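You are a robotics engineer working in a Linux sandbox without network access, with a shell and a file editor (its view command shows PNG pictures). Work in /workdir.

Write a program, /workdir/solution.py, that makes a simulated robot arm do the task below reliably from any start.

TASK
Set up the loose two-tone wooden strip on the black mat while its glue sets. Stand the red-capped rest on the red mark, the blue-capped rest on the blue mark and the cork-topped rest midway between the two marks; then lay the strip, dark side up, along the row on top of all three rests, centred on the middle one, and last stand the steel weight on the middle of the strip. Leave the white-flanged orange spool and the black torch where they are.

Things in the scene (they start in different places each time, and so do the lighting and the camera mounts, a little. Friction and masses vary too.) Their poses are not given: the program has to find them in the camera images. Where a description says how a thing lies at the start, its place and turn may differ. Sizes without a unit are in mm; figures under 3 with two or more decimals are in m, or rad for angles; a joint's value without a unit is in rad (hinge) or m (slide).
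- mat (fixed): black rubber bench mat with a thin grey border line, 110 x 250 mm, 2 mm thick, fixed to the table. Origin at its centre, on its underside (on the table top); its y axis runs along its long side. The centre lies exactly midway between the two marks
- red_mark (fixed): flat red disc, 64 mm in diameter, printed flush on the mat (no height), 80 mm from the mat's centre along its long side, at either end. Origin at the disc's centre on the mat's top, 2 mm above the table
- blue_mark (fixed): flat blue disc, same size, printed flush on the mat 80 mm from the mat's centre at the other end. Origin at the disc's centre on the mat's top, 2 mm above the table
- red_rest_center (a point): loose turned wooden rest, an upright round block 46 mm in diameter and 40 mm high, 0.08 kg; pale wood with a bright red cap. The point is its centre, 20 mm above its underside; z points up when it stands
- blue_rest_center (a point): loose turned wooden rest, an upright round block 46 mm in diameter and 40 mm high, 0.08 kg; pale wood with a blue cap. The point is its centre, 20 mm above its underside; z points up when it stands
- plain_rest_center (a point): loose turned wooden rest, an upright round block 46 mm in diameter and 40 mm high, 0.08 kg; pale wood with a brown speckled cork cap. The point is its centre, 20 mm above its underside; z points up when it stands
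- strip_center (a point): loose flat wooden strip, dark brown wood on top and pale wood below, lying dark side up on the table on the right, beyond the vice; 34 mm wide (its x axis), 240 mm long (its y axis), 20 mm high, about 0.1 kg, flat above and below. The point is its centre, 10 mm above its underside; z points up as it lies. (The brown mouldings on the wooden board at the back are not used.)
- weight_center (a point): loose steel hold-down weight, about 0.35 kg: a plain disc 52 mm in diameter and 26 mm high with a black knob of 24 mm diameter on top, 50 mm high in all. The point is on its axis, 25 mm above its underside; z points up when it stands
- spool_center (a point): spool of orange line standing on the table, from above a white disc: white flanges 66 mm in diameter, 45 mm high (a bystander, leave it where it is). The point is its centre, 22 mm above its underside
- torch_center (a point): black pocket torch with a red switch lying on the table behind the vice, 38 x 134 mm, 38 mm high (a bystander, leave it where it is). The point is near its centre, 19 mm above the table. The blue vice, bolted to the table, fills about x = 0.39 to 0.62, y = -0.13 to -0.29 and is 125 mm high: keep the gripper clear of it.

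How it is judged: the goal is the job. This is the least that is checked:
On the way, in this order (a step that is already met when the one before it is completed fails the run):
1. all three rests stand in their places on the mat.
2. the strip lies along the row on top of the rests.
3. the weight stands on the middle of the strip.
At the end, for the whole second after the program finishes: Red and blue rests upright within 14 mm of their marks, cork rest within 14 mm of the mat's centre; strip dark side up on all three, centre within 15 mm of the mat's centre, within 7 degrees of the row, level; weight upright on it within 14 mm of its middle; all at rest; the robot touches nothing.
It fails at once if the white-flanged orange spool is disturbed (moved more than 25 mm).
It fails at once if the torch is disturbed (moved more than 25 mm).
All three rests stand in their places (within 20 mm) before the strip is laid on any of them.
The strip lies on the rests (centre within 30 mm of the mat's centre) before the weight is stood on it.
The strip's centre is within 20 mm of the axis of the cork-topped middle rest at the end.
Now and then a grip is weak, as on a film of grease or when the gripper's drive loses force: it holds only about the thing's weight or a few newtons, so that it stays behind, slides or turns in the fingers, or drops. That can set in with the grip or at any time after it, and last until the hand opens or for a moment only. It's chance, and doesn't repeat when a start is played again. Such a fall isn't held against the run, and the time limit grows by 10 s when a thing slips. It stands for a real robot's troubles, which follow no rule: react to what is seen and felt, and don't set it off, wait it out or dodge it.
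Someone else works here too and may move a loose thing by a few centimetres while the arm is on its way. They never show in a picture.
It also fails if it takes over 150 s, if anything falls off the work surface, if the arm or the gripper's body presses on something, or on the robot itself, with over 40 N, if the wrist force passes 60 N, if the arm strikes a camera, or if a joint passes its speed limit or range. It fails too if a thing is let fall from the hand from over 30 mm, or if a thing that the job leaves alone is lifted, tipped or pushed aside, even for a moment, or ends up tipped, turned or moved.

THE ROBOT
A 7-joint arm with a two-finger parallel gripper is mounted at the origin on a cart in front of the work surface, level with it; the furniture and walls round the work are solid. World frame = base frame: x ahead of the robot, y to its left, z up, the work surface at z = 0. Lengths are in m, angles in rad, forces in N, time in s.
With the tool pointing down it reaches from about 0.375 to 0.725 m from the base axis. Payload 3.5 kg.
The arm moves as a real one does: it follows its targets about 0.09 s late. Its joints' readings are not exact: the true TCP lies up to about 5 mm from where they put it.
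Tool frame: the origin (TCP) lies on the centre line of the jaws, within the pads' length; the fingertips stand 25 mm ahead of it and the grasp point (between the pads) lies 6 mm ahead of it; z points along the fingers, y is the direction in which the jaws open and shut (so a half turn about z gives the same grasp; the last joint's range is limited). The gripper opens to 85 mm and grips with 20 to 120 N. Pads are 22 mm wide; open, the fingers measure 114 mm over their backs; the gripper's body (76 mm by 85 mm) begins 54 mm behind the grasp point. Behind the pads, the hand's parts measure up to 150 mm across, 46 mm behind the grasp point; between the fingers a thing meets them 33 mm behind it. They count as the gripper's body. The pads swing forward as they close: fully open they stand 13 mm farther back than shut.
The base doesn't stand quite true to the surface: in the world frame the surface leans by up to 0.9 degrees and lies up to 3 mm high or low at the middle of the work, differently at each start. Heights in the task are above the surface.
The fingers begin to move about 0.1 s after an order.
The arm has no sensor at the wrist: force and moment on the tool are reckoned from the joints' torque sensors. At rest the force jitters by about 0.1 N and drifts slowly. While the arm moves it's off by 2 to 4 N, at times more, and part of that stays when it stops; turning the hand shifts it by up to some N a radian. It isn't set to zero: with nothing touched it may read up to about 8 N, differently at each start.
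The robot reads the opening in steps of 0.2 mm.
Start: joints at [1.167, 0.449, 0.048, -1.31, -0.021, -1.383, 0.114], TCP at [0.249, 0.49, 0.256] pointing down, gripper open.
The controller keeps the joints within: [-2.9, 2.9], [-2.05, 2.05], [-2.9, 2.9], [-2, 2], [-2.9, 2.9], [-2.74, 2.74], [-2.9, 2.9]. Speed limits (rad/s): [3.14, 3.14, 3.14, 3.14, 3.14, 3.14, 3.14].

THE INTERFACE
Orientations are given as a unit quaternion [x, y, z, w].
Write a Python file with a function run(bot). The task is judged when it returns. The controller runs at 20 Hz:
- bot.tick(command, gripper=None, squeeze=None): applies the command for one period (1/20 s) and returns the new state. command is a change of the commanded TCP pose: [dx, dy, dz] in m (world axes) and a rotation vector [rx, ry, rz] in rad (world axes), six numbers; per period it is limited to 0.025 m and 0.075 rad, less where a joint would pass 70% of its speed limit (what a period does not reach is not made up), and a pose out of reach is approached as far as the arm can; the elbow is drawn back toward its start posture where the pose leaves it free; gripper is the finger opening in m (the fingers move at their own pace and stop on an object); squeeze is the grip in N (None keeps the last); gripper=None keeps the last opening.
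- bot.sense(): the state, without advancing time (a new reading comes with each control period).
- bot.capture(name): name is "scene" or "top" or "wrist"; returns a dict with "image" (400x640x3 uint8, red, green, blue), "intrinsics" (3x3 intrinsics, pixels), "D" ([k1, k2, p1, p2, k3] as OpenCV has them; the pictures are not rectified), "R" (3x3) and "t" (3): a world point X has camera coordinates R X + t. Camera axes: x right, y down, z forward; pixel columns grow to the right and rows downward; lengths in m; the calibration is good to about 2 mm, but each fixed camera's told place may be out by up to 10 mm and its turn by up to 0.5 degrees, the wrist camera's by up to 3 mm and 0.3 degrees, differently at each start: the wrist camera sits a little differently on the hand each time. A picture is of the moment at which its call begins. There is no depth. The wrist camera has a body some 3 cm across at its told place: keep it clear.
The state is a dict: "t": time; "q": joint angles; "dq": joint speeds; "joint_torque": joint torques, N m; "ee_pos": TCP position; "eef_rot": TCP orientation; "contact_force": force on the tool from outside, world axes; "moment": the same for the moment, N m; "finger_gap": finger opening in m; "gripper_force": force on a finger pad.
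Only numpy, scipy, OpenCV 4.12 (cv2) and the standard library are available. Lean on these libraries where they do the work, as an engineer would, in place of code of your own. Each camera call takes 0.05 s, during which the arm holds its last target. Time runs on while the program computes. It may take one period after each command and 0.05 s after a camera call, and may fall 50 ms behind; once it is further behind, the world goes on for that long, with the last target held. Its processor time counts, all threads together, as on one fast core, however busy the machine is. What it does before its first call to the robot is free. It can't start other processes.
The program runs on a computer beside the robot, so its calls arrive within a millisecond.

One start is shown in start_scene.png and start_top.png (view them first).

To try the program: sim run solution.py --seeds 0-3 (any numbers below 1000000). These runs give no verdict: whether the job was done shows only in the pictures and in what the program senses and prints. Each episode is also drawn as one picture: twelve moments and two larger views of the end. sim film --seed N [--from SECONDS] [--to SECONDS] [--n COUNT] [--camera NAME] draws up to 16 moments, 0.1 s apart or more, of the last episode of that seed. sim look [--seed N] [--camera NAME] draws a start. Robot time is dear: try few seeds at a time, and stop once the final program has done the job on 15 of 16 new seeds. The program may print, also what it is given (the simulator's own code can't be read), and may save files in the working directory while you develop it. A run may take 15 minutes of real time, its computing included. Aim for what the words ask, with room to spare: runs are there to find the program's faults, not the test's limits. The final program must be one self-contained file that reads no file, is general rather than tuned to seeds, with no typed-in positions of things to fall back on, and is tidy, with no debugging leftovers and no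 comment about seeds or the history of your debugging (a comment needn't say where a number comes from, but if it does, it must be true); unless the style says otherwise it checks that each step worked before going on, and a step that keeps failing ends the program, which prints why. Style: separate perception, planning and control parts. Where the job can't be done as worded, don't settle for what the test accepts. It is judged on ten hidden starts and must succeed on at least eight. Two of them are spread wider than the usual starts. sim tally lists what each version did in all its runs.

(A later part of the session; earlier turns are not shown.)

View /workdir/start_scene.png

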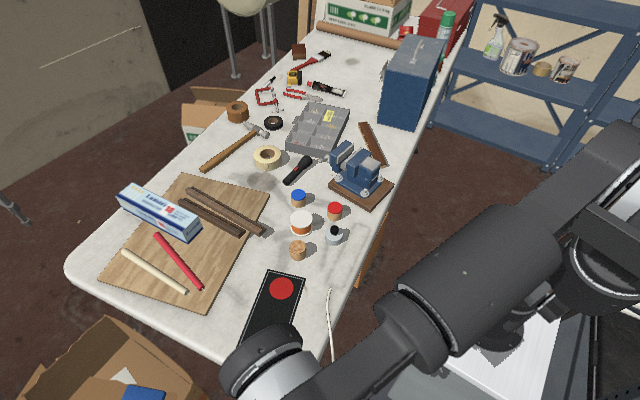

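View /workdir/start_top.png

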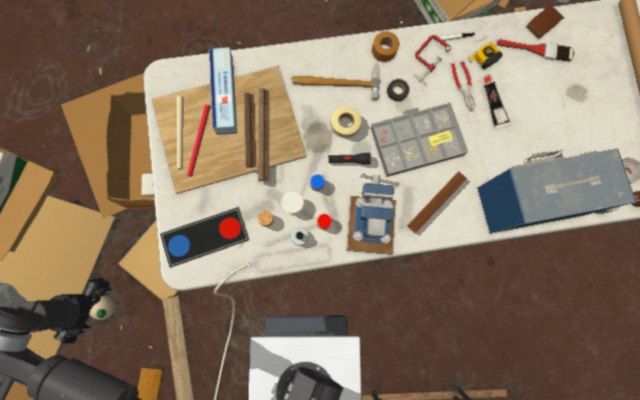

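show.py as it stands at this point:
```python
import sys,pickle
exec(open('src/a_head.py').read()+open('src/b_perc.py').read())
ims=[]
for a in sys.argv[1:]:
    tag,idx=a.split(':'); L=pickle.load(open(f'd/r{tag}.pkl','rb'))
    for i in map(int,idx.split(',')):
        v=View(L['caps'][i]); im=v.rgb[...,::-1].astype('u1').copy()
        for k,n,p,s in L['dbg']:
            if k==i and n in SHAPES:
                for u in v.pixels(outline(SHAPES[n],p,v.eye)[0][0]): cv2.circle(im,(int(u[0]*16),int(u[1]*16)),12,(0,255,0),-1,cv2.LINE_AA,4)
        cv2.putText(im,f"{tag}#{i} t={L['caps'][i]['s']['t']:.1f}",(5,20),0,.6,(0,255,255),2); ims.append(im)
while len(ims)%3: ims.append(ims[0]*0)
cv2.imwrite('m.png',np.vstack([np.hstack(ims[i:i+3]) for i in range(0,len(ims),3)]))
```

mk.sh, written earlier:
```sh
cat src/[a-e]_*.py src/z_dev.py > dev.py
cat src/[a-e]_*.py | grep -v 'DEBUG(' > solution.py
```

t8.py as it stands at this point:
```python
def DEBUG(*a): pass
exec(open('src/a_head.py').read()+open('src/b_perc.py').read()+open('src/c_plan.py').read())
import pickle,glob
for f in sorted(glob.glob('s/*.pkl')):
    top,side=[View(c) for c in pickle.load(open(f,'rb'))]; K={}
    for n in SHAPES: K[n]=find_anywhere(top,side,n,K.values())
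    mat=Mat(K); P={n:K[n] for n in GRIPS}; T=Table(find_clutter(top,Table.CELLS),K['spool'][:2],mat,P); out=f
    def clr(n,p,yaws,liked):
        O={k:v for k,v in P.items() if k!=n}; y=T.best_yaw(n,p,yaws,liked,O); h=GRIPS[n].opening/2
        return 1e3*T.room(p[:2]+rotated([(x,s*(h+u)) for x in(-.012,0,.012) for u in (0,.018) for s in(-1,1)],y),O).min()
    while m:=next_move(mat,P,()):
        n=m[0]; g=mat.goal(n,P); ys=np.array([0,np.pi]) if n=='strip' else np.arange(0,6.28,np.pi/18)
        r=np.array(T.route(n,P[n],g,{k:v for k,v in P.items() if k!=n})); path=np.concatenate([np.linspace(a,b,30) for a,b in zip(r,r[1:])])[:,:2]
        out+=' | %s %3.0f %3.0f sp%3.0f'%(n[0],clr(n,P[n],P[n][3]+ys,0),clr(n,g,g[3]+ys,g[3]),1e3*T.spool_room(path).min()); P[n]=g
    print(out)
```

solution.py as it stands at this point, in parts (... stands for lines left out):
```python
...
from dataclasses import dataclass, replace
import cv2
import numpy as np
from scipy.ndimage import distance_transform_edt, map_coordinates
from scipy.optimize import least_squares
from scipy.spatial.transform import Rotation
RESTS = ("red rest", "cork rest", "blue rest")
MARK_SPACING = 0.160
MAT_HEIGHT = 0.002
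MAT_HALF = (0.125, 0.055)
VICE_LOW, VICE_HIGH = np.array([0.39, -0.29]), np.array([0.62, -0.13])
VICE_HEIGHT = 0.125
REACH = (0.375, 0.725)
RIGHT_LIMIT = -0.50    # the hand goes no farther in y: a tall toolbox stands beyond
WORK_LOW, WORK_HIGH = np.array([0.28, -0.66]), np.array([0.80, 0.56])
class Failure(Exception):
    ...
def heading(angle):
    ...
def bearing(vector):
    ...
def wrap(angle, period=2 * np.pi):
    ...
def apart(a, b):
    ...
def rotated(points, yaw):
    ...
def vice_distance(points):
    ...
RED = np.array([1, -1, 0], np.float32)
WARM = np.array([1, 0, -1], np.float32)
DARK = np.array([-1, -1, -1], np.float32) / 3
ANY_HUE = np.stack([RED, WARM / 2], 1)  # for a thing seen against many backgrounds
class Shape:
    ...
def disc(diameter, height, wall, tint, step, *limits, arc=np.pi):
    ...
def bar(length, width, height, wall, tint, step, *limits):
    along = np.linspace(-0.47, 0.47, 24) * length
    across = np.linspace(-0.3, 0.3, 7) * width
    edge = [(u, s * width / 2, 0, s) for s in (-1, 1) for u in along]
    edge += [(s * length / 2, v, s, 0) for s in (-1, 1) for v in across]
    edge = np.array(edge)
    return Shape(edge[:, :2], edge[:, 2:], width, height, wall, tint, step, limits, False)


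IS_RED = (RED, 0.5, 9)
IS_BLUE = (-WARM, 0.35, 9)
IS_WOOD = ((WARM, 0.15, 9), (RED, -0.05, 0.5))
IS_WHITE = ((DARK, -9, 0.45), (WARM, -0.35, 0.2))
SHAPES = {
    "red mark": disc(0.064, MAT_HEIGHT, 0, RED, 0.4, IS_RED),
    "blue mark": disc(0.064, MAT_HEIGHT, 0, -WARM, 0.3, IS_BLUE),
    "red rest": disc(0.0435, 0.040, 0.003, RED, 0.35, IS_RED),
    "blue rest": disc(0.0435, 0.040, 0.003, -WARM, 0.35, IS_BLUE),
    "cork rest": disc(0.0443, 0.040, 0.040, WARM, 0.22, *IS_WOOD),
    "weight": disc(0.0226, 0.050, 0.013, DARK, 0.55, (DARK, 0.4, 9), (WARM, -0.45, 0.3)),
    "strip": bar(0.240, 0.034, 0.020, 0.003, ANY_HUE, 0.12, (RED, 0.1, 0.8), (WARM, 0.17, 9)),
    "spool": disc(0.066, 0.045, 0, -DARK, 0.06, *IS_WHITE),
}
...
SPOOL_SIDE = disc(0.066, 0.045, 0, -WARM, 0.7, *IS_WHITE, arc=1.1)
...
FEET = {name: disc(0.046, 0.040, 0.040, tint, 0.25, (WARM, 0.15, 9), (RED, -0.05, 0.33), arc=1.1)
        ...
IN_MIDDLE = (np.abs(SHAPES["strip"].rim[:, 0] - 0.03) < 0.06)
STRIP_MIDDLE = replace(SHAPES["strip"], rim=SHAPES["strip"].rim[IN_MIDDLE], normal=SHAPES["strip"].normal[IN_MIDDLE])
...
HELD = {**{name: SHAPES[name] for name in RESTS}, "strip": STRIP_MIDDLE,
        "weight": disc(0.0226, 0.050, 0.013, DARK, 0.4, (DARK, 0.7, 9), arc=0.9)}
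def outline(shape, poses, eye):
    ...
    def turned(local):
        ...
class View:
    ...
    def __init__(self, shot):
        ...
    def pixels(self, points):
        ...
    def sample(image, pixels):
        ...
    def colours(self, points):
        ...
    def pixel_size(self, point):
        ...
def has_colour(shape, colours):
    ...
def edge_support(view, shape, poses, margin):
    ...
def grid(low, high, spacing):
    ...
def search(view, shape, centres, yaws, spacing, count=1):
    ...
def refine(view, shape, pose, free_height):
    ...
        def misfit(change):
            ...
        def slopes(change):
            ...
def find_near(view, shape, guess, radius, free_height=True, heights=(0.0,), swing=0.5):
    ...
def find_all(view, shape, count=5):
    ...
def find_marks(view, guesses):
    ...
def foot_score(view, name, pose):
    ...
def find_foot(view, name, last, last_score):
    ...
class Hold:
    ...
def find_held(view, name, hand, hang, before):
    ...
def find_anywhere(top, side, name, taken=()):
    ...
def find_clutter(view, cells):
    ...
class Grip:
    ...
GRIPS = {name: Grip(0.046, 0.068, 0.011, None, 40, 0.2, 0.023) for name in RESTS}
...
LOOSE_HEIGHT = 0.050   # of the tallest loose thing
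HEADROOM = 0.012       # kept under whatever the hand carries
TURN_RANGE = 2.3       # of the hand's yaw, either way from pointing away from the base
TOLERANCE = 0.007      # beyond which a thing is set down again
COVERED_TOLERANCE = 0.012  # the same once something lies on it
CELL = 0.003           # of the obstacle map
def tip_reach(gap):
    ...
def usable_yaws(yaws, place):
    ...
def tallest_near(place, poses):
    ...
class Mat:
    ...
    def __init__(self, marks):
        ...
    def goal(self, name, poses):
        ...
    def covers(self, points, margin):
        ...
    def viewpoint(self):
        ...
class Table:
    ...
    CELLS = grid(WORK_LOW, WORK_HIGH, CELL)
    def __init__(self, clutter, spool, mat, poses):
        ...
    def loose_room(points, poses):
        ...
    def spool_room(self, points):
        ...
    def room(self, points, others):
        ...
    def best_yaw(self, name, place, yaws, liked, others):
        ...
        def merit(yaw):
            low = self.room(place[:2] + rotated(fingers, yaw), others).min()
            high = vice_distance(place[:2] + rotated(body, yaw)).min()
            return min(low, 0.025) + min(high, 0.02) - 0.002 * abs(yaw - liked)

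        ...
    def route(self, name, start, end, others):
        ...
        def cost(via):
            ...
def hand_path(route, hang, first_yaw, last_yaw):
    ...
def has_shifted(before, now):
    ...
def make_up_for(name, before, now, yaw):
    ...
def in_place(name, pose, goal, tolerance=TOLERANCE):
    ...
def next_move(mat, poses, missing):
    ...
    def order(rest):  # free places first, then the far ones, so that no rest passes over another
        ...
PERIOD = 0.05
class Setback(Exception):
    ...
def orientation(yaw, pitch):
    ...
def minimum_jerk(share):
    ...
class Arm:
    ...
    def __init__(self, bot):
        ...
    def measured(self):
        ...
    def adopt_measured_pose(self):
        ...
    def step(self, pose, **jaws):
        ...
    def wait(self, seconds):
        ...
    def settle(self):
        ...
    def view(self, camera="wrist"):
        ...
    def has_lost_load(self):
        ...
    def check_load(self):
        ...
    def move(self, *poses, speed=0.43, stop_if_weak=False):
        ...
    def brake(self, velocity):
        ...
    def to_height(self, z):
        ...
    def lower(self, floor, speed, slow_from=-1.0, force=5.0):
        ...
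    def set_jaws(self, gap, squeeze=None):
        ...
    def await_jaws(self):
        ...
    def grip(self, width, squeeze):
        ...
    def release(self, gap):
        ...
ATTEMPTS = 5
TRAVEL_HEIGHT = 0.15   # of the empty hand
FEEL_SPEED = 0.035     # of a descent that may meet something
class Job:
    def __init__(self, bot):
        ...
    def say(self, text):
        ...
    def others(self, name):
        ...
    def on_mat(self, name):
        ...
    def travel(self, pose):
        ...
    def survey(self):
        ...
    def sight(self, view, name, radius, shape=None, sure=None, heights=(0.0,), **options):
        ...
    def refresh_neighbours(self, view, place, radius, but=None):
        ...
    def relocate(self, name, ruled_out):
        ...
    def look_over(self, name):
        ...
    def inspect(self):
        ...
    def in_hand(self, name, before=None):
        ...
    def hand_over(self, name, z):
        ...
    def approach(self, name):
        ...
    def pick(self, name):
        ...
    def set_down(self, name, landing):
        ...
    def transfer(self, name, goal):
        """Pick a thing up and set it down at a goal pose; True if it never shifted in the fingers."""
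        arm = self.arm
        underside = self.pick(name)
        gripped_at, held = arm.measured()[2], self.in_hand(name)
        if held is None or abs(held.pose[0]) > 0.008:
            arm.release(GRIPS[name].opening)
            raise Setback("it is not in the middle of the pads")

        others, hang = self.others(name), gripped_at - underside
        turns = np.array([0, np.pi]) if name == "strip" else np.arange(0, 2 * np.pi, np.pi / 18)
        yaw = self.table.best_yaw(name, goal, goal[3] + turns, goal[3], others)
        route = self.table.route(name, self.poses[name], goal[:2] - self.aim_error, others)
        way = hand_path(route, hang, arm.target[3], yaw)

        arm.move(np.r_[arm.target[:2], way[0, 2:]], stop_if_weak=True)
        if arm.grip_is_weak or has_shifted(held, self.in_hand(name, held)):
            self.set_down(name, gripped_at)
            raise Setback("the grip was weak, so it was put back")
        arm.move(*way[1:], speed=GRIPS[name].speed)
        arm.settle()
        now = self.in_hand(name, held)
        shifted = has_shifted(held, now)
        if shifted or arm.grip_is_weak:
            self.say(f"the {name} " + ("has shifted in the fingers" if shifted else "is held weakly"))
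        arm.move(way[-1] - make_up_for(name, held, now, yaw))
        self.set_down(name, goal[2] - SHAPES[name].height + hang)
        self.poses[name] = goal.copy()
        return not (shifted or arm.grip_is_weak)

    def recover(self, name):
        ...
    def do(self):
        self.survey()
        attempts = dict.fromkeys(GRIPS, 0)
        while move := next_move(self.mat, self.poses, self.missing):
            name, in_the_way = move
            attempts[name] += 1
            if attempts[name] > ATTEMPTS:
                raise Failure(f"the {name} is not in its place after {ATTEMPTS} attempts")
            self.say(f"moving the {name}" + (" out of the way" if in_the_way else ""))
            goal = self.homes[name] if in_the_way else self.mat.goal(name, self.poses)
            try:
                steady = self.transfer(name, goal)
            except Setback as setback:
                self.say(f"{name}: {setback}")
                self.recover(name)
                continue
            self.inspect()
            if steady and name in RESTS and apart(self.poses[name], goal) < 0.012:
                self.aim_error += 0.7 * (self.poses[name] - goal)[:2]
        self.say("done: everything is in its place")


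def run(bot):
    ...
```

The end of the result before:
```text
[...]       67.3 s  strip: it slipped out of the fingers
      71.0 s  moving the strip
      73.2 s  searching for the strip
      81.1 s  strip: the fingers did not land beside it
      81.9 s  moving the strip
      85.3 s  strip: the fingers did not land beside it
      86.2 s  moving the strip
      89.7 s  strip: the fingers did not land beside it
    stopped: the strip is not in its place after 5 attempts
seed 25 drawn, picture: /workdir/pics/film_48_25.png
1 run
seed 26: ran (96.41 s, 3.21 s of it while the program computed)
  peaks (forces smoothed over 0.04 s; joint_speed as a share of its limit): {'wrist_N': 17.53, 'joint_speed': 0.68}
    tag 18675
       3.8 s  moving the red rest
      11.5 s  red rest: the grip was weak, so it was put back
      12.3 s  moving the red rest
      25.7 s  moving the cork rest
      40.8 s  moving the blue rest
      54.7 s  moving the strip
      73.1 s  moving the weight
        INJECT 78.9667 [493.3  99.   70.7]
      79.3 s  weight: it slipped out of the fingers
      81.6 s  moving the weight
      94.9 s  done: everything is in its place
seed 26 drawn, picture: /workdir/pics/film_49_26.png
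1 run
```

```bash
cd /workdir; grep -A32 'INJECT 66' logi_25.txt; python3 show.py 15402:-11,-10,-9,-6,-5,-1
```

View /workdir/m.png

```text
        INJECT 66.725 [417.8 101.9 160.4]
      67.3 s  strip: it slipped out of the fingers
              #29 red rest [399.4 202.   40.6   0.    0. ] 0.91
              #29   err red rest [    2.2    -0.9     0.  -1727.2     0. ] 0.00
              #29 cork rest [385.1 283.6  40.6   0.    0. ] 1.00
              #29   err cork rest [    0.4     1.7     0.  -1727.2     0. ] 0.00
              #29 blue rest [368.9 362.3  40.6   0.    0. ] 1.00
              #29   err blue rest [   -3.3     1.4     0.  -1727.2     0. ] 0.00
              #29 weight [522.3 149.   50.    0.    0. ] 1.00
      71.0 s  moving the strip
              #29 yaw merit [42.9] 0.00
              #30 strip [ 483.6  167.3    6.8 1268.8    5.2] 0.50
      73.2 s  searching for the strip
              #32 any strip [187.1 155.  152.3] 0.00
              #32 yaw merit [-4.9] 0.00
              #33 strip [ 483.7  173.1   14.3 1267.6  -36.5] 1.00
              #33 weight [522.2 146.7  50.    0.    0. ] 1.00
              #33 yaw merit [-4.9] 0.00
              #34 strip [ 484.3  172.9   14.3 1267.3   -6.5] 1.00
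              #34 touch [61.7 15.1] 0.00
      81.1 s  strip: the fingers did not land beside it
      81.9 s  moving the strip
              #34 yaw merit [-4.4] 0.00
              #35 strip [ 483.8  173.5   13.8 1269.1  -50.3] 1.00
              #35 weight [522.6 145.3  50.    0.    0. ] 1.00
              #35 yaw merit [-4.1] 0.00
              #36 strip [ 484.3  173.3   13.8 1264.2    7.7] 1.00
              #36 touch [61.4 14.7] 0.00
      85.3 s  strip: the fingers did not land beside it
      86.2 s  moving the strip
              #36 yaw merit [-4.] 0.00
              #37 strip [ 483.7  173.4   13.9 1268.3  -44. ] 1.00
              #37 weight [523.  145.3  50.    0.    0. ] 1.00
```

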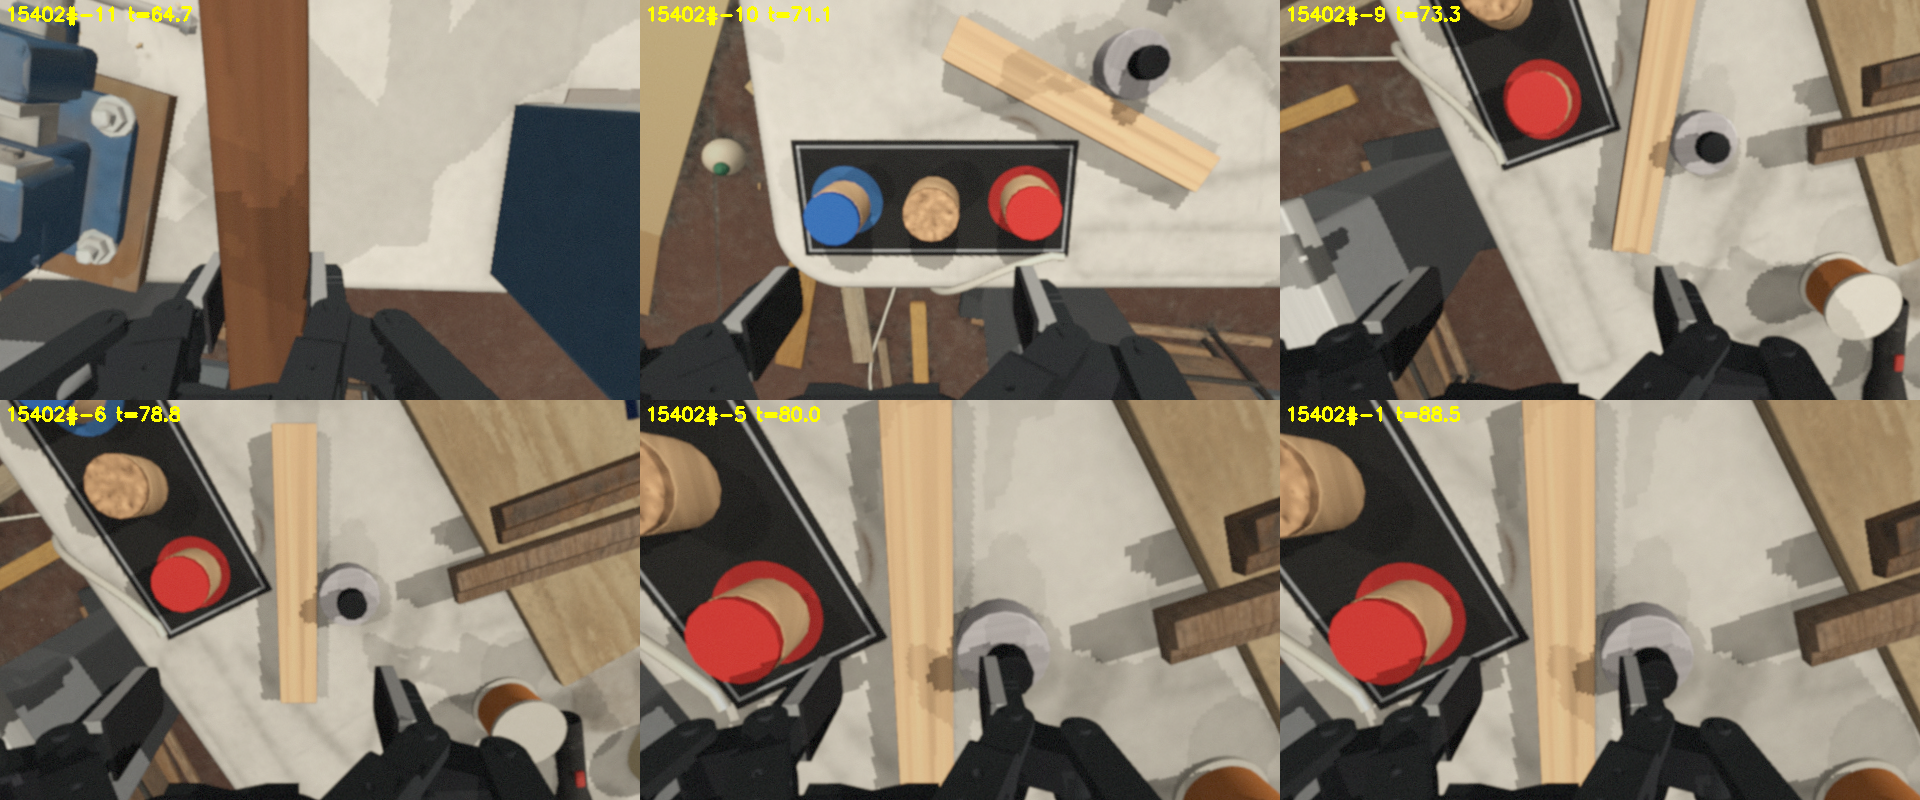

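```bash
cd /workdir; python3 - <<'E'
def rep(s,a,b):
    assert a in s,a
    return s.replace(a,b)
s=open('src/b_perc.py').read()
s=rep(s,"(RED, 0.1, 0.8), (WARM, 0.17, 9)),","*IS_DARK_WOOD),")
s=rep(s,"IS_WHITE =","IS_DARK_WOOD = ((WARM, 0.17, 9), (RED, 0.1, 0.8), (DARK, 0.3, 9))\nIS_WHITE =")
open('src/b_perc.py','w').write(s)
s=open('src/c_plan.py').read()
s=rep(s,"return min(low, 0.025) + min(high, 0.02) - 0.002 * abs(yaw - liked)","return min(low, 0.025) + min(low, 0.01) + min(high, 0.015) - 0.02 * (high == 0) - 0.002 * abs(yaw - liked)")
open('src/c_plan.py','w').write(s)
s=open('src/e_job.py').read()
s=rep(s,"        yaw = self.table.best_yaw(name, goal, goal[3] + turns, goal[3], others)","        beside = {other: pose for other, pose in others.items() if pose[2] > goal[2] - SHAPES[name].height + 0.01}\n        yaw = self.table.best_yaw(name, goal, goal[3] + turns, goal[3], beside)")
s=rep(s,'''        self.say("done: everything is in its place")''','''        errors = (f"{name} {1000 * apart(pose, self.mat.goal(name, self.poses)):.0f}" for name, pose in self.poses.items())
        self.say("done; mm from their places: " + ", ".join(errors))''')
open('src/e_job.py','w').write(s)
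E
sh mk.sh; cat solution.py; OMP_NUM_THREADS=1 python3 t8.py | cut -c1-110 | grep -E '41278|15402|82.p|Error'
```

```text
"""Glue-up: three rests on the mat, the strip on the rests, the weight on the strip.

Perception fits known outlines to camera pictures, planning chooses grasps and
routes, control moves the arm, and the job ties them together: look at the mat,
bring the first thing that is not in its place, look again.

Lengths are in metres and angles in radians. A pose is [x, y, z, yaw, pitch] of
the middle of a thing's top face; yaw and pitch matter only for the strip.
"""
from dataclasses import dataclass, replace

import cv2
import numpy as np
from scipy.ndimage import distance_transform_edt, map_coordinates
from scipy.optimize import least_squares
from scipy.spatial.transform import Rotation

RESTS = ("red rest", "cork rest", "blue rest")
MARK_SPACING = 0.160
MAT_HEIGHT = 0.002
MAT_HALF = (0.125, 0.055)
VICE_LOW, VICE_HIGH = np.array([0.39, -0.29]), np.array([0.62, -0.13])
VICE_HEIGHT = 0.125
REACH = (0.375, 0.725)
RIGHT_LIMIT = -0.50    # the hand goes no farther in y: a tall toolbox stands beyond
WORK_LOW, WORK_HIGH = np.array([0.28, -0.66]), np.array([0.80, 0.56])


class Failure(Exception):
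    """The job cannot go on."""


def heading(angle):
    return np.array([np.cos(angle), np.sin(angle)])


def bearing(vector):
    return np.arctan2(vector[1], vector[0])


def wrap(angle, period=2 * np.pi):
    return (angle + period / 2) % period - period / 2


def apart(a, b):
    """Horizontal distance."""
    return np.hypot(a[0] - b[0], a[1] - b[1])


def rotated(points, yaw):
    return np.asarray(points) @ np.array([heading(yaw), heading(yaw + np.pi / 2)])


def vice_distance(points):
    return np.linalg.norm(np.maximum(0, np.maximum(VICE_LOW - points, points - VICE_HIGH)), axis=-1)


# ------------------------------------------------------------------ perception

# Colour measures: weights on the logarithms of red, green and blue. All but
# DARK are ratios, which shadows leave nearly unchanged.
RED = np.array([1, -1, 0], np.float32)
WARM = np.array([1, 0, -1], np.float32)
DARK = np.array([-1, -1, -1], np.float32) / 3
ANY_HUE = np.stack([RED, WARM / 2], 1)  # for a thing seen against many backgrounds


@dataclass(frozen=True)
class Shape:
    """An upright prism, recognised by the step in colour across its outline."""
    rim: np.ndarray      # points on the edge of the top face
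    normal: np.ndarray   # outward directions at those points
    width: float
    height: float        # of the top face above the thing's underside
    wall: float          # how far the top's colour reaches down the side
    tint: np.ndarray     # colour measure that is higher inside than outside
    step: float          # difference in that measure that counts as a full edge
    limits: tuple        # (measure, low, high) that the inside must meet
    is_round: bool = True


def disc(diameter, height, wall, tint, step, *limits, arc=np.pi):
    """A round thing, or only the arc of it to either side of the direction of the camera."""
    normal = heading(np.linspace(-arc, arc, 41)[:-1] + arc / 40).T
    return Shape(normal * diameter / 2, normal, diameter, height, wall, tint, step, limits)


def bar(length, width, height, wall, tint, step, *limits):
    along = np.linspace(-0.47, 0.47, 24) * length
    across = np.linspace(-0.3, 0.3, 7) * width
    edge = [(u, s * width / 2, 0, s) for s in (-1, 1) for u in along]
    edge += [(s * length / 2, v, s, 0) for s in (-1, 1) for v in across]
    edge = np.array(edge)
    return Shape(edge[:, :2], edge[:, 2:], width, height, wall, tint, step, limits, False)


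IS_RED = (RED, 0.5, 9)
IS_BLUE = (-WARM, 0.35, 9)
IS_WOOD = ((WARM, 0.15, 9), (RED, -0.05, 0.5))
IS_DARK_WOOD = ((WARM, 0.17, 9), (RED, 0.1, 0.8), (DARK, 0.3, 9))
IS_WHITE = ((DARK, -9, 0.45), (WARM, -0.35, 0.2))
SHAPES = {
    "red mark": disc(0.064, MAT_HEIGHT, 0, RED, 0.4, IS_RED),
    "blue mark": disc(0.064, MAT_HEIGHT, 0, -WARM, 0.3, IS_BLUE),
    "red rest": disc(0.0435, 0.040, 0.003, RED, 0.35, IS_RED),
    "blue rest": disc(0.0435, 0.040, 0.003, -WARM, 0.35, IS_BLUE),
    "cork rest": disc(0.0443, 0.040, 0.040, WARM, 0.22, *IS_WOOD),
    "weight": disc(0.0226, 0.050, 0.013, DARK, 0.55, (DARK, 0.4, 9), (WARM, -0.45, 0.3)),
    "strip": bar(0.240, 0.034, 0.020, 0.003, ANY_HUE, 0.12, *IS_DARK_WOOD),
    "spool": disc(0.066, 0.045, 0, -DARK, 0.06, *IS_WHITE),
}
# From the side, the spool's white flange stands out against its orange line.
SPOOL_SIDE = disc(0.066, 0.045, 0, -WARM, 0.7, *IS_WHITE, arc=1.1)
# Under the strip a rest shows only the foot of its wooden side.
FEET = {name: disc(0.046, 0.040, 0.040, tint, 0.25, (WARM, 0.15, 9), (RED, -0.05, 0.33), arc=1.1)
        for name, tint in zip(RESTS, (-RED, WARM, WARM))}
# From close by, only the long edges of the strip's middle are in the picture.
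IN_MIDDLE = (np.abs(SHAPES["strip"].rim[:, 0] - 0.03) < 0.06)
STRIP_MIDDLE = replace(SHAPES["strip"], rim=SHAPES["strip"].rim[IN_MIDDLE], normal=SHAPES["strip"].normal[IN_MIDDLE])
# In the hand, the black knob stands out from the fingers only against the steel disc.
HELD = {**{name: SHAPES[name] for name in RESTS}, "strip": STRIP_MIDDLE,
        "weight": disc(0.0226, 0.050, 0.013, DARK, 0.4, (DARK, 0.7, 9), arc=0.9)}


def outline(shape, poses, eye):
    """World points and normals of the outlines seen from `eye`, one row per pose."""
    poses = np.atleast_2d(poses).astype(np.float32)
    x, y, z, yaw, pitch = poses.T[:, :, None]
    if shape.is_round:
        yaw, pitch = np.arctan2(eye[1] - y, eye[0] - x), 0 * pitch

    def turned(local):
        u, v = local.T.astype(np.float32)
        flat = u * np.cos(pitch)
        return np.stack([flat * np.cos(yaw) - v * np.sin(yaw),
                         flat * np.sin(yaw) + v * np.cos(yaw), u * np.sin(pitch)], -1)

    points, normals = turned(shape.rim) + np.stack([x, y, z], -1), turned(shape.normal)
    points[..., 2] -= shape.wall * (np.sum((eye - points) * normals, -1) > 0)
    return points, normals


class View:
    """One undistorted picture together with its camera."""

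    def __init__(self, shot):
        K, R, t = (np.asarray(shot[k], float) for k in ("intrinsics", "R", "t"))
        self.rgb = cv2.undistort(shot["image"], K, np.asarray(shot["D"], float)).astype(np.float32)
        smooth = cv2.GaussianBlur(self.rgb, (0, 0), 0.8)
        some = smooth[::4, ::4].reshape(-1, 3)
        white = np.median(some[some.min(1) >= np.percentile(some.min(1), 88)], 0)  # the lit table
        self.log = np.log(smooth / white + np.float32(0.04))
        self.focal = K[0, 0]
        self.eye = (-R.T @ t).astype(np.float32)
        self.matrix = (K @ R).T.astype(np.float32)

    def pixels(self, points):
        h = (np.asarray(points, np.float32) - self.eye) @ self.matrix
        return h[..., :2] / np.maximum(h[..., 2:], 1e-3)

    @staticmethod
    def sample(image, pixels):
        """Colours at a 2-D array of pixel positions; NaN outside the picture."""
        return cv2.remap(image, np.ascontiguousarray(pixels, np.float32), None,
                         cv2.INTER_LINEAR, borderValue=(np.nan,) * 3)

    def colours(self, points):
        return self.sample(self.log, self.pixels(points))

    def pixel_size(self, point):
        return np.linalg.norm(point[:3] - self.eye) / self.focal


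def has_colour(shape, colours):
    return np.all([(colours @ m > low) & (colours @ m < high) for m, low, high in shape.limits], 0)


def edge_support(view, shape, poses, margin):
    """How well each outline point of each pose lies on an edge, from 0 to 1."""
    points, normals = outline(shape, poses, view.eye)
    inner = view.colours(points - np.float32(margin) * normals)
    outer = view.colours(points + np.float32(margin) * normals)
    step = np.nan_to_num((inner - outer) @ shape.tint)
    if shape.tint.ndim == 2:
        step = np.linalg.norm(step, axis=-1) - 0.04
    return np.clip(step / shape.step, 0, 1) * has_colour(shape, inner)


def grid(low, high, spacing):
    return np.stack(np.meshgrid(*(np.arange(a, b + spacing / 2, spacing) for a, b in zip(low, high)),
                                indexing="ij"), -1)


def search(view, shape, centres, yaws, spacing, count=1):
    """The best few well-separated poses among all centres and yaws."""
    poses = np.c_[np.repeat(centres, len(yaws), 0), np.tile(yaws, len(centres)),
                  np.zeros(len(centres) * len(yaws))]
    margin = max(spacing, 2.2 * view.pixel_size(centres.mean(0)))
    scores = np.concatenate([edge_support(view, shape, poses[i:i + 2000], margin).mean(1)
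                             for i in range(0, len(poses), 2000)])
    best = []
    for _ in range(count):
        peak = np.argmax(scores)
        close = apart(poses.T, poses[peak]) < shape.width
        plateau = close & (scores > scores[peak] - 0.01) & (np.abs(poses[:, 3] - poses[peak, 3]) < 0.2)
        best.append(poses[plateau].mean(0))
        scores[close] = -1
    return best


def refine(view, shape, pose, free_height):
    """Fit the outline to sub-pixel edges; a thing's known size tells its height."""
    slack = np.array([0.05, 0.05, 0.01 if free_height else 1e-5,
                      1e-5 if shape.is_round else 0.5,
                      0.1 if free_height and not shape.is_round else 1e-5])
    size = view.pixel_size(pose)
    start, pose = np.array(pose, float), np.array(pose, float)
    for reach in (max(0.004 / size, 3), max(0.0025 / size, 3), 4 if size < 0.002 else 2.5):
        points, normals = (a[0] for a in outline(shape, pose, view.eye))
        at = view.pixels(points)
        out = view.pixels(points + 0.001 * normals) - at
        out /= np.linalg.norm(out, axis=1, keepdims=True) + 1e-9
        profile = view.sample(view.rgb, at[:, None] + np.linspace(-reach, reach, 21)[:, None] * out[:, None])
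        inner, outer = profile[:, :3].mean(1), profile[:, -3:].mean(1)
        span = inner - outer
        inside = np.einsum("nkc,nc->nk", profile - outer[:, None], span) / (np.sum(span ** 2, 1)[:, None] + 1)
        edges = at + out * ((np.clip(inside, 0, 1).mean(1) - 0.5) * 2.1 * reach)[:, None]
        good = (edge_support(view, shape, pose, reach * size)[0] > 0.6) & np.isfinite(edges[:, 0])
        if good.sum() < 8:
            break
        drop = points[:, 2] - outline(replace(shape, wall=0), pose, view.eye)[0][0, :, 2]

        def misfit(change):
            rim = outline(replace(shape, wall=0), start + change * slack, view.eye)[0][0]
            rim[:, 2] += drop
            return np.r_[np.sum((view.pixels(rim) - edges) * out, 1)[good], 0.5 * change]

        def slopes(change):
            here = misfit(change)
            return np.array([(misfit(change + 0.01 * e) - here) / 0.01 for e in np.eye(5)]).T

        fit = least_squares(misfit, (pose - start) / slack, slopes, loss="soft_l1", f_scale=0.5, max_nfev=8)
        pose = start + fit.x * slack
    return pose, edge_support(view, shape, pose, max(2.4 * size, 0.002)).mean()


def find_near(view, shape, guess, radius, free_height=True, heights=(0.0,), swing=0.5):
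    """Pose and score of the best match round a guess."""
    spacing = 0.003 if shape.is_round or radius < 0.02 else 0.005
    places = grid(guess[:2] - radius, guess[:2] + radius, spacing).reshape(-1, 2)
    centres = np.concatenate([np.c_[places, np.full(len(places), guess[2] + h)] for h in heights])
    yaws = [0.0] if shape.is_round else guess[3] + np.arange(-swing, swing + 0.01, 0.05)
    pose, score = refine(view, shape, search(view, shape, centres, yaws, spacing)[0], free_height)
    if shape is STRIP_MIDDLE:  # long edges say nothing about the place along them
        axis = np.r_[heading(pose[3]), np.tan(pose[4])]
        pose[:3] += axis * ((guess - pose)[:2] @ axis[:2])
    return pose, score


def find_all(view, shape, count=5):
    """Matches on the table anywhere within the arm's reach, as (pose, score), best first."""
    spacing = 0.003 if shape.is_round else 0.006
    places = grid(WORK_LOW, WORK_HIGH, spacing)
    centres = np.dstack([places, np.full(places.shape[:2], shape.height)])
    distance = np.linalg.norm(places, axis=-1)
    reachable = (distance > REACH[0] - 0.04) & (distance < REACH[1] + 0.06) & (places[..., 1] > RIGHT_LIMIT)
    centres = centres[reachable & has_colour(shape, view.colours(centres))]
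    if not len(centres):
        return []
    yaws = [0.0] if shape.is_round else np.arange(-np.pi / 2, np.pi / 2, 0.08)
    found = search(view, shape, centres, yaws, spacing, count)
    return sorted((refine(view, shape, p, False) for p in found), key=lambda f: -f[1])


def find_marks(view, guesses):
    """Both marks; their known spacing tells how far below the camera the mat lies."""
    found = [find_near(view, SHAPES[name], guess, 0.045, free_height=False) for name, guess in guesses.items()]
    if min(score for _, score in found) < 0.5:
        raise Failure("the wrist camera cannot see both marks")
    scale = MARK_SPACING / apart(found[0][0], found[1][0])
    return {name: view.eye + (pose[:3] - view.eye) * scale for name, (pose, _) in zip(guesses, found)}


def foot_score(view, name, pose):
    return find_near(view, FEET[name], pose, 0.003, False)[1]


def find_foot(view, name, last, last_score):
    """A rest under the strip, or None. Its foot may be partly hidden, so it is compared with how it looked before."""
    score = foot_score(view, name, last)
    best, best_score = find_near(view, FEET[name], last, 0.04, False)
    if best_score > 0.8 and (apart(best, last) < 0.005 or best_score > score + 0.25):
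        return best
    return None if last_score > 0.6 and score < 0.35 * last_score else last


@dataclass(frozen=True)
class Hold:
    """A thing as seen in the hand."""
    pose: np.ndarray   # relative to the hand: along, across, up, yaw, pitch
    score: float


def find_held(view, name, hand, hang, before):
    """How a thing whose underside is about `hang` below the TCP is held, or None if it is not seen."""
    shape = HELD[name]
    if before is not None:
        unmoved = hand + np.r_[rotated(before.pose[:2], hand[3]), before.pose[2:]]
        if edge_support(view, shape, unmoved, 0.002).mean() > 0.7 * before.score:
            return before
    free = name != "weight"
    heights = np.arange(-0.024, 0.007, 0.006) if free else (0.0,)
    pose, score = find_near(view, shape, hand + [0, 0, shape.height - hang, 0, 0], 0.012, free, heights, swing=0)
    turn = np.zeros(2) if shape.is_round else pose[3:] - hand[3:]
    relative = np.r_[rotated(pose[:2] - hand[:2], -hand[3]), pose[2] - hand[2], turn]
    return Hold(relative, score) if score > 0.5 else None


def find_anywhere(top, side, name, taken=()):
    """The pose on which both fixed cameras agree best, away from the places already taken."""
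    shape = SHAPES[name]
    if name == "spool":
        pairs = [(find_near(top, shape, pose, 0.035, False), score) for pose, score in find_all(side, SPOOL_SIDE)]
    elif name.endswith("mark"):  # the arm hides the mat from the side
        pairs = [(match, 0.0) for match in find_all(top, shape)]
    else:
< truncated lines 327-629 >
...eed if self.target[2] > slow_from else 0.014)
            self.step(self.target - [0, 0, min(rate * PERIOD, self.target[2] - floor), 0, 0])
            readings.append(self.state["contact_force"][2])
            if readings[-1] - np.median(readings[-12:-1]) > force:
                height = self.state["ee_pos"][2]
                self.step(np.r_[self.target[:2], height, self.target[3:]])
                return height
        return None

    def set_jaws(self, gap, squeeze=None):
        """Order an opening without waiting for it."""
        self.step(self.target, gripper=gap, squeeze=squeeze)

    def await_jaws(self):
        self.wait(0.15)
        for _ in range(20):
            before = self.state["finger_gap"]
            self.step(self.target)
            if abs(self.state["finger_gap"] - before) < 0.0003:
                break

    def grip(self, width, squeeze):
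        self.squeeze, self.grip_is_weak = squeeze, False
        self.set_jaws(0.0, squeeze)
        self.await_jaws()
        self.wait(0.15)
        if abs(self.state["finger_gap"] - width) > 0.005:
            raise Setback(f"the jaws closed to {1000 * self.state['finger_gap']:.0f} mm")
        self.held_width, self.last_held_at = width, self.measured()

    def release(self, gap):
        self.held_width = None
        self.set_jaws(gap)
        self.await_jaws()


# ------------------------------------------------------------------------- job

ATTEMPTS = 5
TRAVEL_HEIGHT = 0.15   # of the empty hand
FEEL_SPEED = 0.035     # of a descent that may meet something


class Job:
    def __init__(self, bot):
        self.arm = Arm(bot)
        self.parked = self.arm.target.copy()
        self.poses = {}
        self.foot_scores = {}          # how clearly each rest's foot showed before it was covered
        self.missing = set()           # rests whose foot no longer shows
        self.aim_error = np.zeros(2)   # where things land, less where they were aimed

    def say(self, text):
        print(f"{self.arm.state['t']:6.1f} s  {text}")

    def others(self, name):
        return {other: pose for other, pose in self.poses.items() if other != name}

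    def on_mat(self, name):
        return self.mat.covers(self.poses[name][:2], 0.0)

    def travel(self, pose):
        """Take the empty hand to a pose, staying above everything on the way."""
        if pose[1] < RIGHT_LIMIT:
            raise Failure("the hand would come too close to the toolbox")
        here = self.arm.target
        past_vice = vice_distance(np.linspace(here[:2], pose[:2], 20)).min() < 0.04
        height = VICE_HEIGHT + 0.065 if past_vice else TRAVEL_HEIGHT
        way = [np.r_[p[:2], height, p[3:]] for p in (here, pose) if p[2] < height - 0.015]
        self.arm.move(*way, pose)
        self.arm.wait(0.25)

    # Looking

    def survey(self):
        """Find everything with the fixed cameras, then tie them to the hand by the marks."""
        top, side = self.arm.view("top"), self.arm.view("scene")
        found = {}
        for name in SHAPES:
            found[name] = find_anywhere(top, side, name, found.values())
            if found[name] is None:
                raise Failure(f"the {name} is not to be seen")
        marks = self.marks = {name: found[name] for name in ("red mark", "blue mark")}
        self.viewpoint = Mat(marks).viewpoint()
        self.travel(self.viewpoint)
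        self.mat = Mat(find_marks(self.arm.view(), marks))
        self.top_error = np.r_[(Mat(marks).centre - self.mat.centre)[:2], 0, 0, 0]
        self.poses = {name: found[name] - self.top_error for name in GRIPS}
        self.homes = dict(self.poses)
        clutter = find_clutter(top, Table.CELLS + self.top_error[:2])
        self.table = Table(clutter, (found["spool"] - self.top_error)[:2], self.mat, self.poses)

    def sight(self, view, name, radius, shape=None, sure=None, heights=(0.0,), **options):
        """Look for a thing round its last known pose; remember it and say so if it is there."""
        guess = self.poses[name]
        pose, score = find_near(view, shape or SHAPES[name], guess, radius, heights=heights, **options)
        seen = score >= (sure or (0.6 if name == "strip" else 0.7))
        if seen and name != "strip":  # a round thing at the wrong height is something else, such as a mark
            seen = np.abs(guess[2] + np.array(heights) - pose[2]).min() < 0.02
        if seen:
            self.poses[name] = pose
        return seen

    def refresh_neighbours(self, view, place, radius, but=None):
        """Update the round things that stand on the table near a place, where clearly seen."""
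        for name, pose in self.others(but).items():
            if name != "strip" and apart(pose, place) < radius and not self.on_mat(name):
                self.sight(view, name, 0.045, sure=0.9, free_height=False)

    def relocate(self, name, ruled_out):
        """Get the arm out of the way and search the whole table for a thing."""
        self.say(f"searching for the {name}")
        self.travel(self.parked)
        taken = [pose + self.top_error for pose in [*self.others(name).values(), *ruled_out]]
        taken += [pose for mark, pose in self.marks.items() if mark == name.replace("rest", "mark")]
        pose = find_anywhere(self.arm.view("top"), self.arm.view("scene"), name, taken)
        if pose is None:
            raise Failure(f"the {name} is nowhere to be seen the right way up")
        self.poses[name] = pose - self.top_error

    def look_over(self, name):
        """Measure a thing from above, searching for it if it is not where it was."""
        ruled_out = []
        for _ in range(5):
            expected = self.poses[name]
            levels = [SHAPES[name].height] + ([self.mat.goals[name][2]] if self.on_mat(name) else [])
            top = max(*levels, expected[2])
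            self.travel(self.hand_over(name, top + (0.18 if name == "strip" else 0.115)))
            view = self.arm.view()
            if self.sight(view, name, 0.07, heights=np.array(levels) - expected[2]):
                if name != "strip" or apart(expected, self.poses[name]) < 0.02:  # both ends were in the picture
                    return view
            elif len(ruled_out) < 2:
                ruled_out.append(expected)
                self.relocate(name, ruled_out)
            else:
                break
        raise Failure(f"the {name} is nowhere to be seen the right way up")

    def inspect(self):
        """Measure whatever should be on the mat."""
        self.travel(self.viewpoint)
        view = self.arm.view()
        present = [name for name in GRIPS if self.on_mat(name)]
        self.missing, doubtful = set(), []
        for name in present:
            goal = self.mat.goal(name, self.poses)
            self.poses[name] = np.r_[self.poses[name][:2], goal[2:]]
            if name in RESTS and "strip" in present:
                pose = find_foot(view, name, self.poses[name], self.foot_scores.get(name, 0.0))
                if pose is None:
                    self.missing.add(name)
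                else:
                    self.poses[name] = pose
            elif not self.sight(view, name, 0.04, sure=0.4 if name == "strip" else 0.7, free_height=False, swing=0.2):
                doubtful.append(name)
            elif name in RESTS:
                self.foot_scores[name] = foot_score(view, name, self.poses[name])
            elif name == "strip" and "weight" not in present and not in_place(name, self.poses[name], goal):
                doubtful.append(name)
        self.refresh_neighbours(view, self.mat.centre, 0.22)
        for name in doubtful:
            self.look_over(name)

    def in_hand(self, name, before=None):
        """How the held thing sits in the hand; `before` itself if its outline still fits."""
        view, hand = self.arm.view(), self.arm.measured()
        return find_held(view, name, hand, GRIPS[name].tips + tip_reach(GRIPS[name].width), before)

    # Handling

    def hand_over(self, name, z):
        """The hand's pose over a thing, with the yaw at which it is best gripped."""
        pose = self.poses[name]
        if name == "strip":
            yaws, liked = pose[3] + np.array([0, np.pi]), bearing(pose)
        else:
            yaws, liked = self.arm.target[3] + np.arange(0, 2 * np.pi, np.pi / 18), self.arm.target[3]
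        return np.r_[pose[:2], z, self.table.best_yaw(name, pose, yaws, liked, self.others(name)), 0]

    def approach(self, name):
        """Bring the open jaws just above a thing, following it if it has been moved."""
        arm = self.arm
        for _ in range(3):
            arm.set_jaws(0.085)
            view = self.look_over(name)
            self.refresh_neighbours(view, self.poses[name], 0.15, name)
            arm.set_jaws(GRIPS[name].opening)
            expected = self.poses[name]
            arm.move(self.hand_over(name, tallest_near(expected, self.poses) + 0.038))
            arm.settle()
            if (self.sight(arm.view(), name, 0.015, STRIP_MIDDLE if name == "strip" else None, swing=0.1)
                    and apart(expected, self.poses[name]) < 0.008):
                return
            self.say(f"the {name} has moved")
        raise Setback("it could not be lined up with the jaws")

    def pick(self, name):
        """Grip a thing where it stands; the height of its underside."""
        arm, grip = self.arm, GRIPS[name]
        self.approach(name)
        pose, yaw = self.poses[name], arm.target[3]
        if name == "strip":
            yaw += wrap(pose[3] - yaw, np.pi)
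        arm.move(np.r_[pose[:2], arm.target[2], yaw, 0])
        underside = pose[2] - SHAPES[name].height
        if grip.ledge is None:
            if arm.lower(underside + grip.tips + tip_reach(grip.width), FEEL_SPEED) is not None:
                raise Setback("the fingers met something on the way down")
        elif name == "strip" and self.on_mat(name):
            arm.lower(underside + grip.tips + tip_reach(grip.width) + 0.003, FEEL_SPEED)
        else:
            ledge = underside + grip.ledge + tip_reach(grip.opening)
            touch = arm.lower(ledge - 0.012, FEEL_SPEED, ledge + 0.008)
            if touch is None or touch > ledge + 0.012:
                raise Setback("the fingers did not land beside it")
            underside += touch - ledge
            arm.to_height(underside + grip.tips + tip_reach(grip.width))
        arm.grip(grip.width, grip.squeeze)
        return underside

    def set_down(self, name, landing):
        """Lower the held thing until it stands, expected at TCP height `landing`, and let go."""
        arm = self.arm
        if arm.target[2] > landing + 0.04:
            arm.to_height(landing + 0.032)
        touch = arm.lower(landing - 0.015, FEEL_SPEED, landing + 0.006, 4.0)
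        if touch is not None and touch > landing + 0.008:  # it hangs low or askew: seat it
            touch = arm.lower(landing - 0.015, FEEL_SPEED, touch, 6.0)
        arm.release(GRIPS[name].opening)
        arm.to_height(arm.target[2] + 0.045)
        arm.set_jaws(0.085)

    def transfer(self, name, goal):
        """Pick a thing up and set it down at a goal pose; True if it never shifted in the fingers."""
        arm = self.arm
        underside = self.pick(name)
        gripped_at, held = arm.measured()[2], self.in_hand(name)
        if held is None or abs(held.pose[0]) > 0.008:
            arm.release(GRIPS[name].opening)
            raise Setback("it is not in the middle of the pads")

        others, hang = self.others(name), gripped_at - underside
        turns = np.array([0, np.pi]) if name == "strip" else np.arange(0, 2 * np.pi, np.pi / 18)
        beside = {other: pose for other, pose in others.items() if pose[2] > goal[2] - SHAPES[name].height + 0.01}
        yaw = self.table.best_yaw(name, goal, goal[3] + turns, goal[3], beside)
        route = self.table.route(name, self.poses[name], goal[:2] - self.aim_error, others)
        way = hand_path(route, hang, arm.target[3], yaw)

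        arm.move(np.r_[arm.target[:2], way[0, 2:]], stop_if_weak=True)
        if arm.grip_is_weak or has_shifted(held, self.in_hand(name, held)):
            self.set_down(name, gripped_at)
            raise Setback("the grip was weak, so it was put back")
        arm.move(*way[1:], speed=GRIPS[name].speed)
        arm.settle()
        now = self.in_hand(name, held)
        shifted = has_shifted(held, now)
        if shifted or arm.grip_is_weak:
            self.say(f"the {name} " + ("has shifted in the fingers" if shifted else "is held weakly"))
        arm.move(way[-1] - make_up_for(name, held, now, yaw))
        self.set_down(name, goal[2] - SHAPES[name].height + hang)
        self.poses[name] = goal.copy()
        return not (shifted or arm.grip_is_weak)

    def recover(self, name):
        """Let go after a setback; if the thing fell, see where it lies and what it may have knocked."""
        arm = self.arm
        fell = arm.held_width is not None
        if fell:
            self.poses[name] = np.r_[arm.last_held_at[:2], SHAPES[name].height, arm.last_held_at[3], 0]
            arm.held_width = None
            arm.to_height(max(arm.target[2], TRAVEL_HEIGHT))
        arm.release(GRIPS[name].opening)
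        arm.to_height(max(arm.target[2], TRAVEL_HEIGHT))
        if fell and self.mat.covers(self.poses[name][:2], GRIPS[name].radius + 0.02):
            arm.set_jaws(0.085)
            self.inspect()

    def do(self):
        self.survey()
        attempts = dict.fromkeys(GRIPS, 0)
        while move := next_move(self.mat, self.poses, self.missing):
            name, in_the_way = move
            attempts[name] += 1
            if attempts[name] > ATTEMPTS:
                raise Failure(f"the {name} is not in its place after {ATTEMPTS} attempts")
            self.say(f"moving the {name}" + (" out of the way" if in_the_way else ""))
            goal = self.homes[name] if in_the_way else self.mat.goal(name, self.poses)
            try:
                steady = self.transfer(name, goal)
            except Setback as setback:
                self.say(f"{name}: {setback}")
                self.recover(name)
                continue
            self.inspect()
            if steady and name in RESTS and apart(self.poses[name], goal) < 0.012:
                self.aim_error += 0.7 * (self.poses[name] - goal)[:2]
        errors = (f"{name} {1000 * apart(pose, self.mat.goal(name, self.poses)):.0f}" for name, pose in self.poses.items())
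        self.say("done; mm from their places: " + ", ".join(errors))


def run(bot):
    cv2.setNumThreads(1)
    try:
        Job(bot).do()
    except Failure as failure:
        print(f"stopped: {failure}")
s/15402.pkl | b  11  41 sp 26 | c  58  47 sp206 | r  42  47 sp100 | s  84   6 sp166 | w  78  -2 sp171
s/41278.pkl | r  32  35 sp 71 | c   9  53 sp 45 | b  56  53 sp142 | s  94   6 sp144 | w  48  -2 sp 94
s/82.pkl | r  26  79 sp150 | c  25  53 sp154 | b  41  49 sp 68 | s  88   6 sp147 | w  58  -2 sp 75
```

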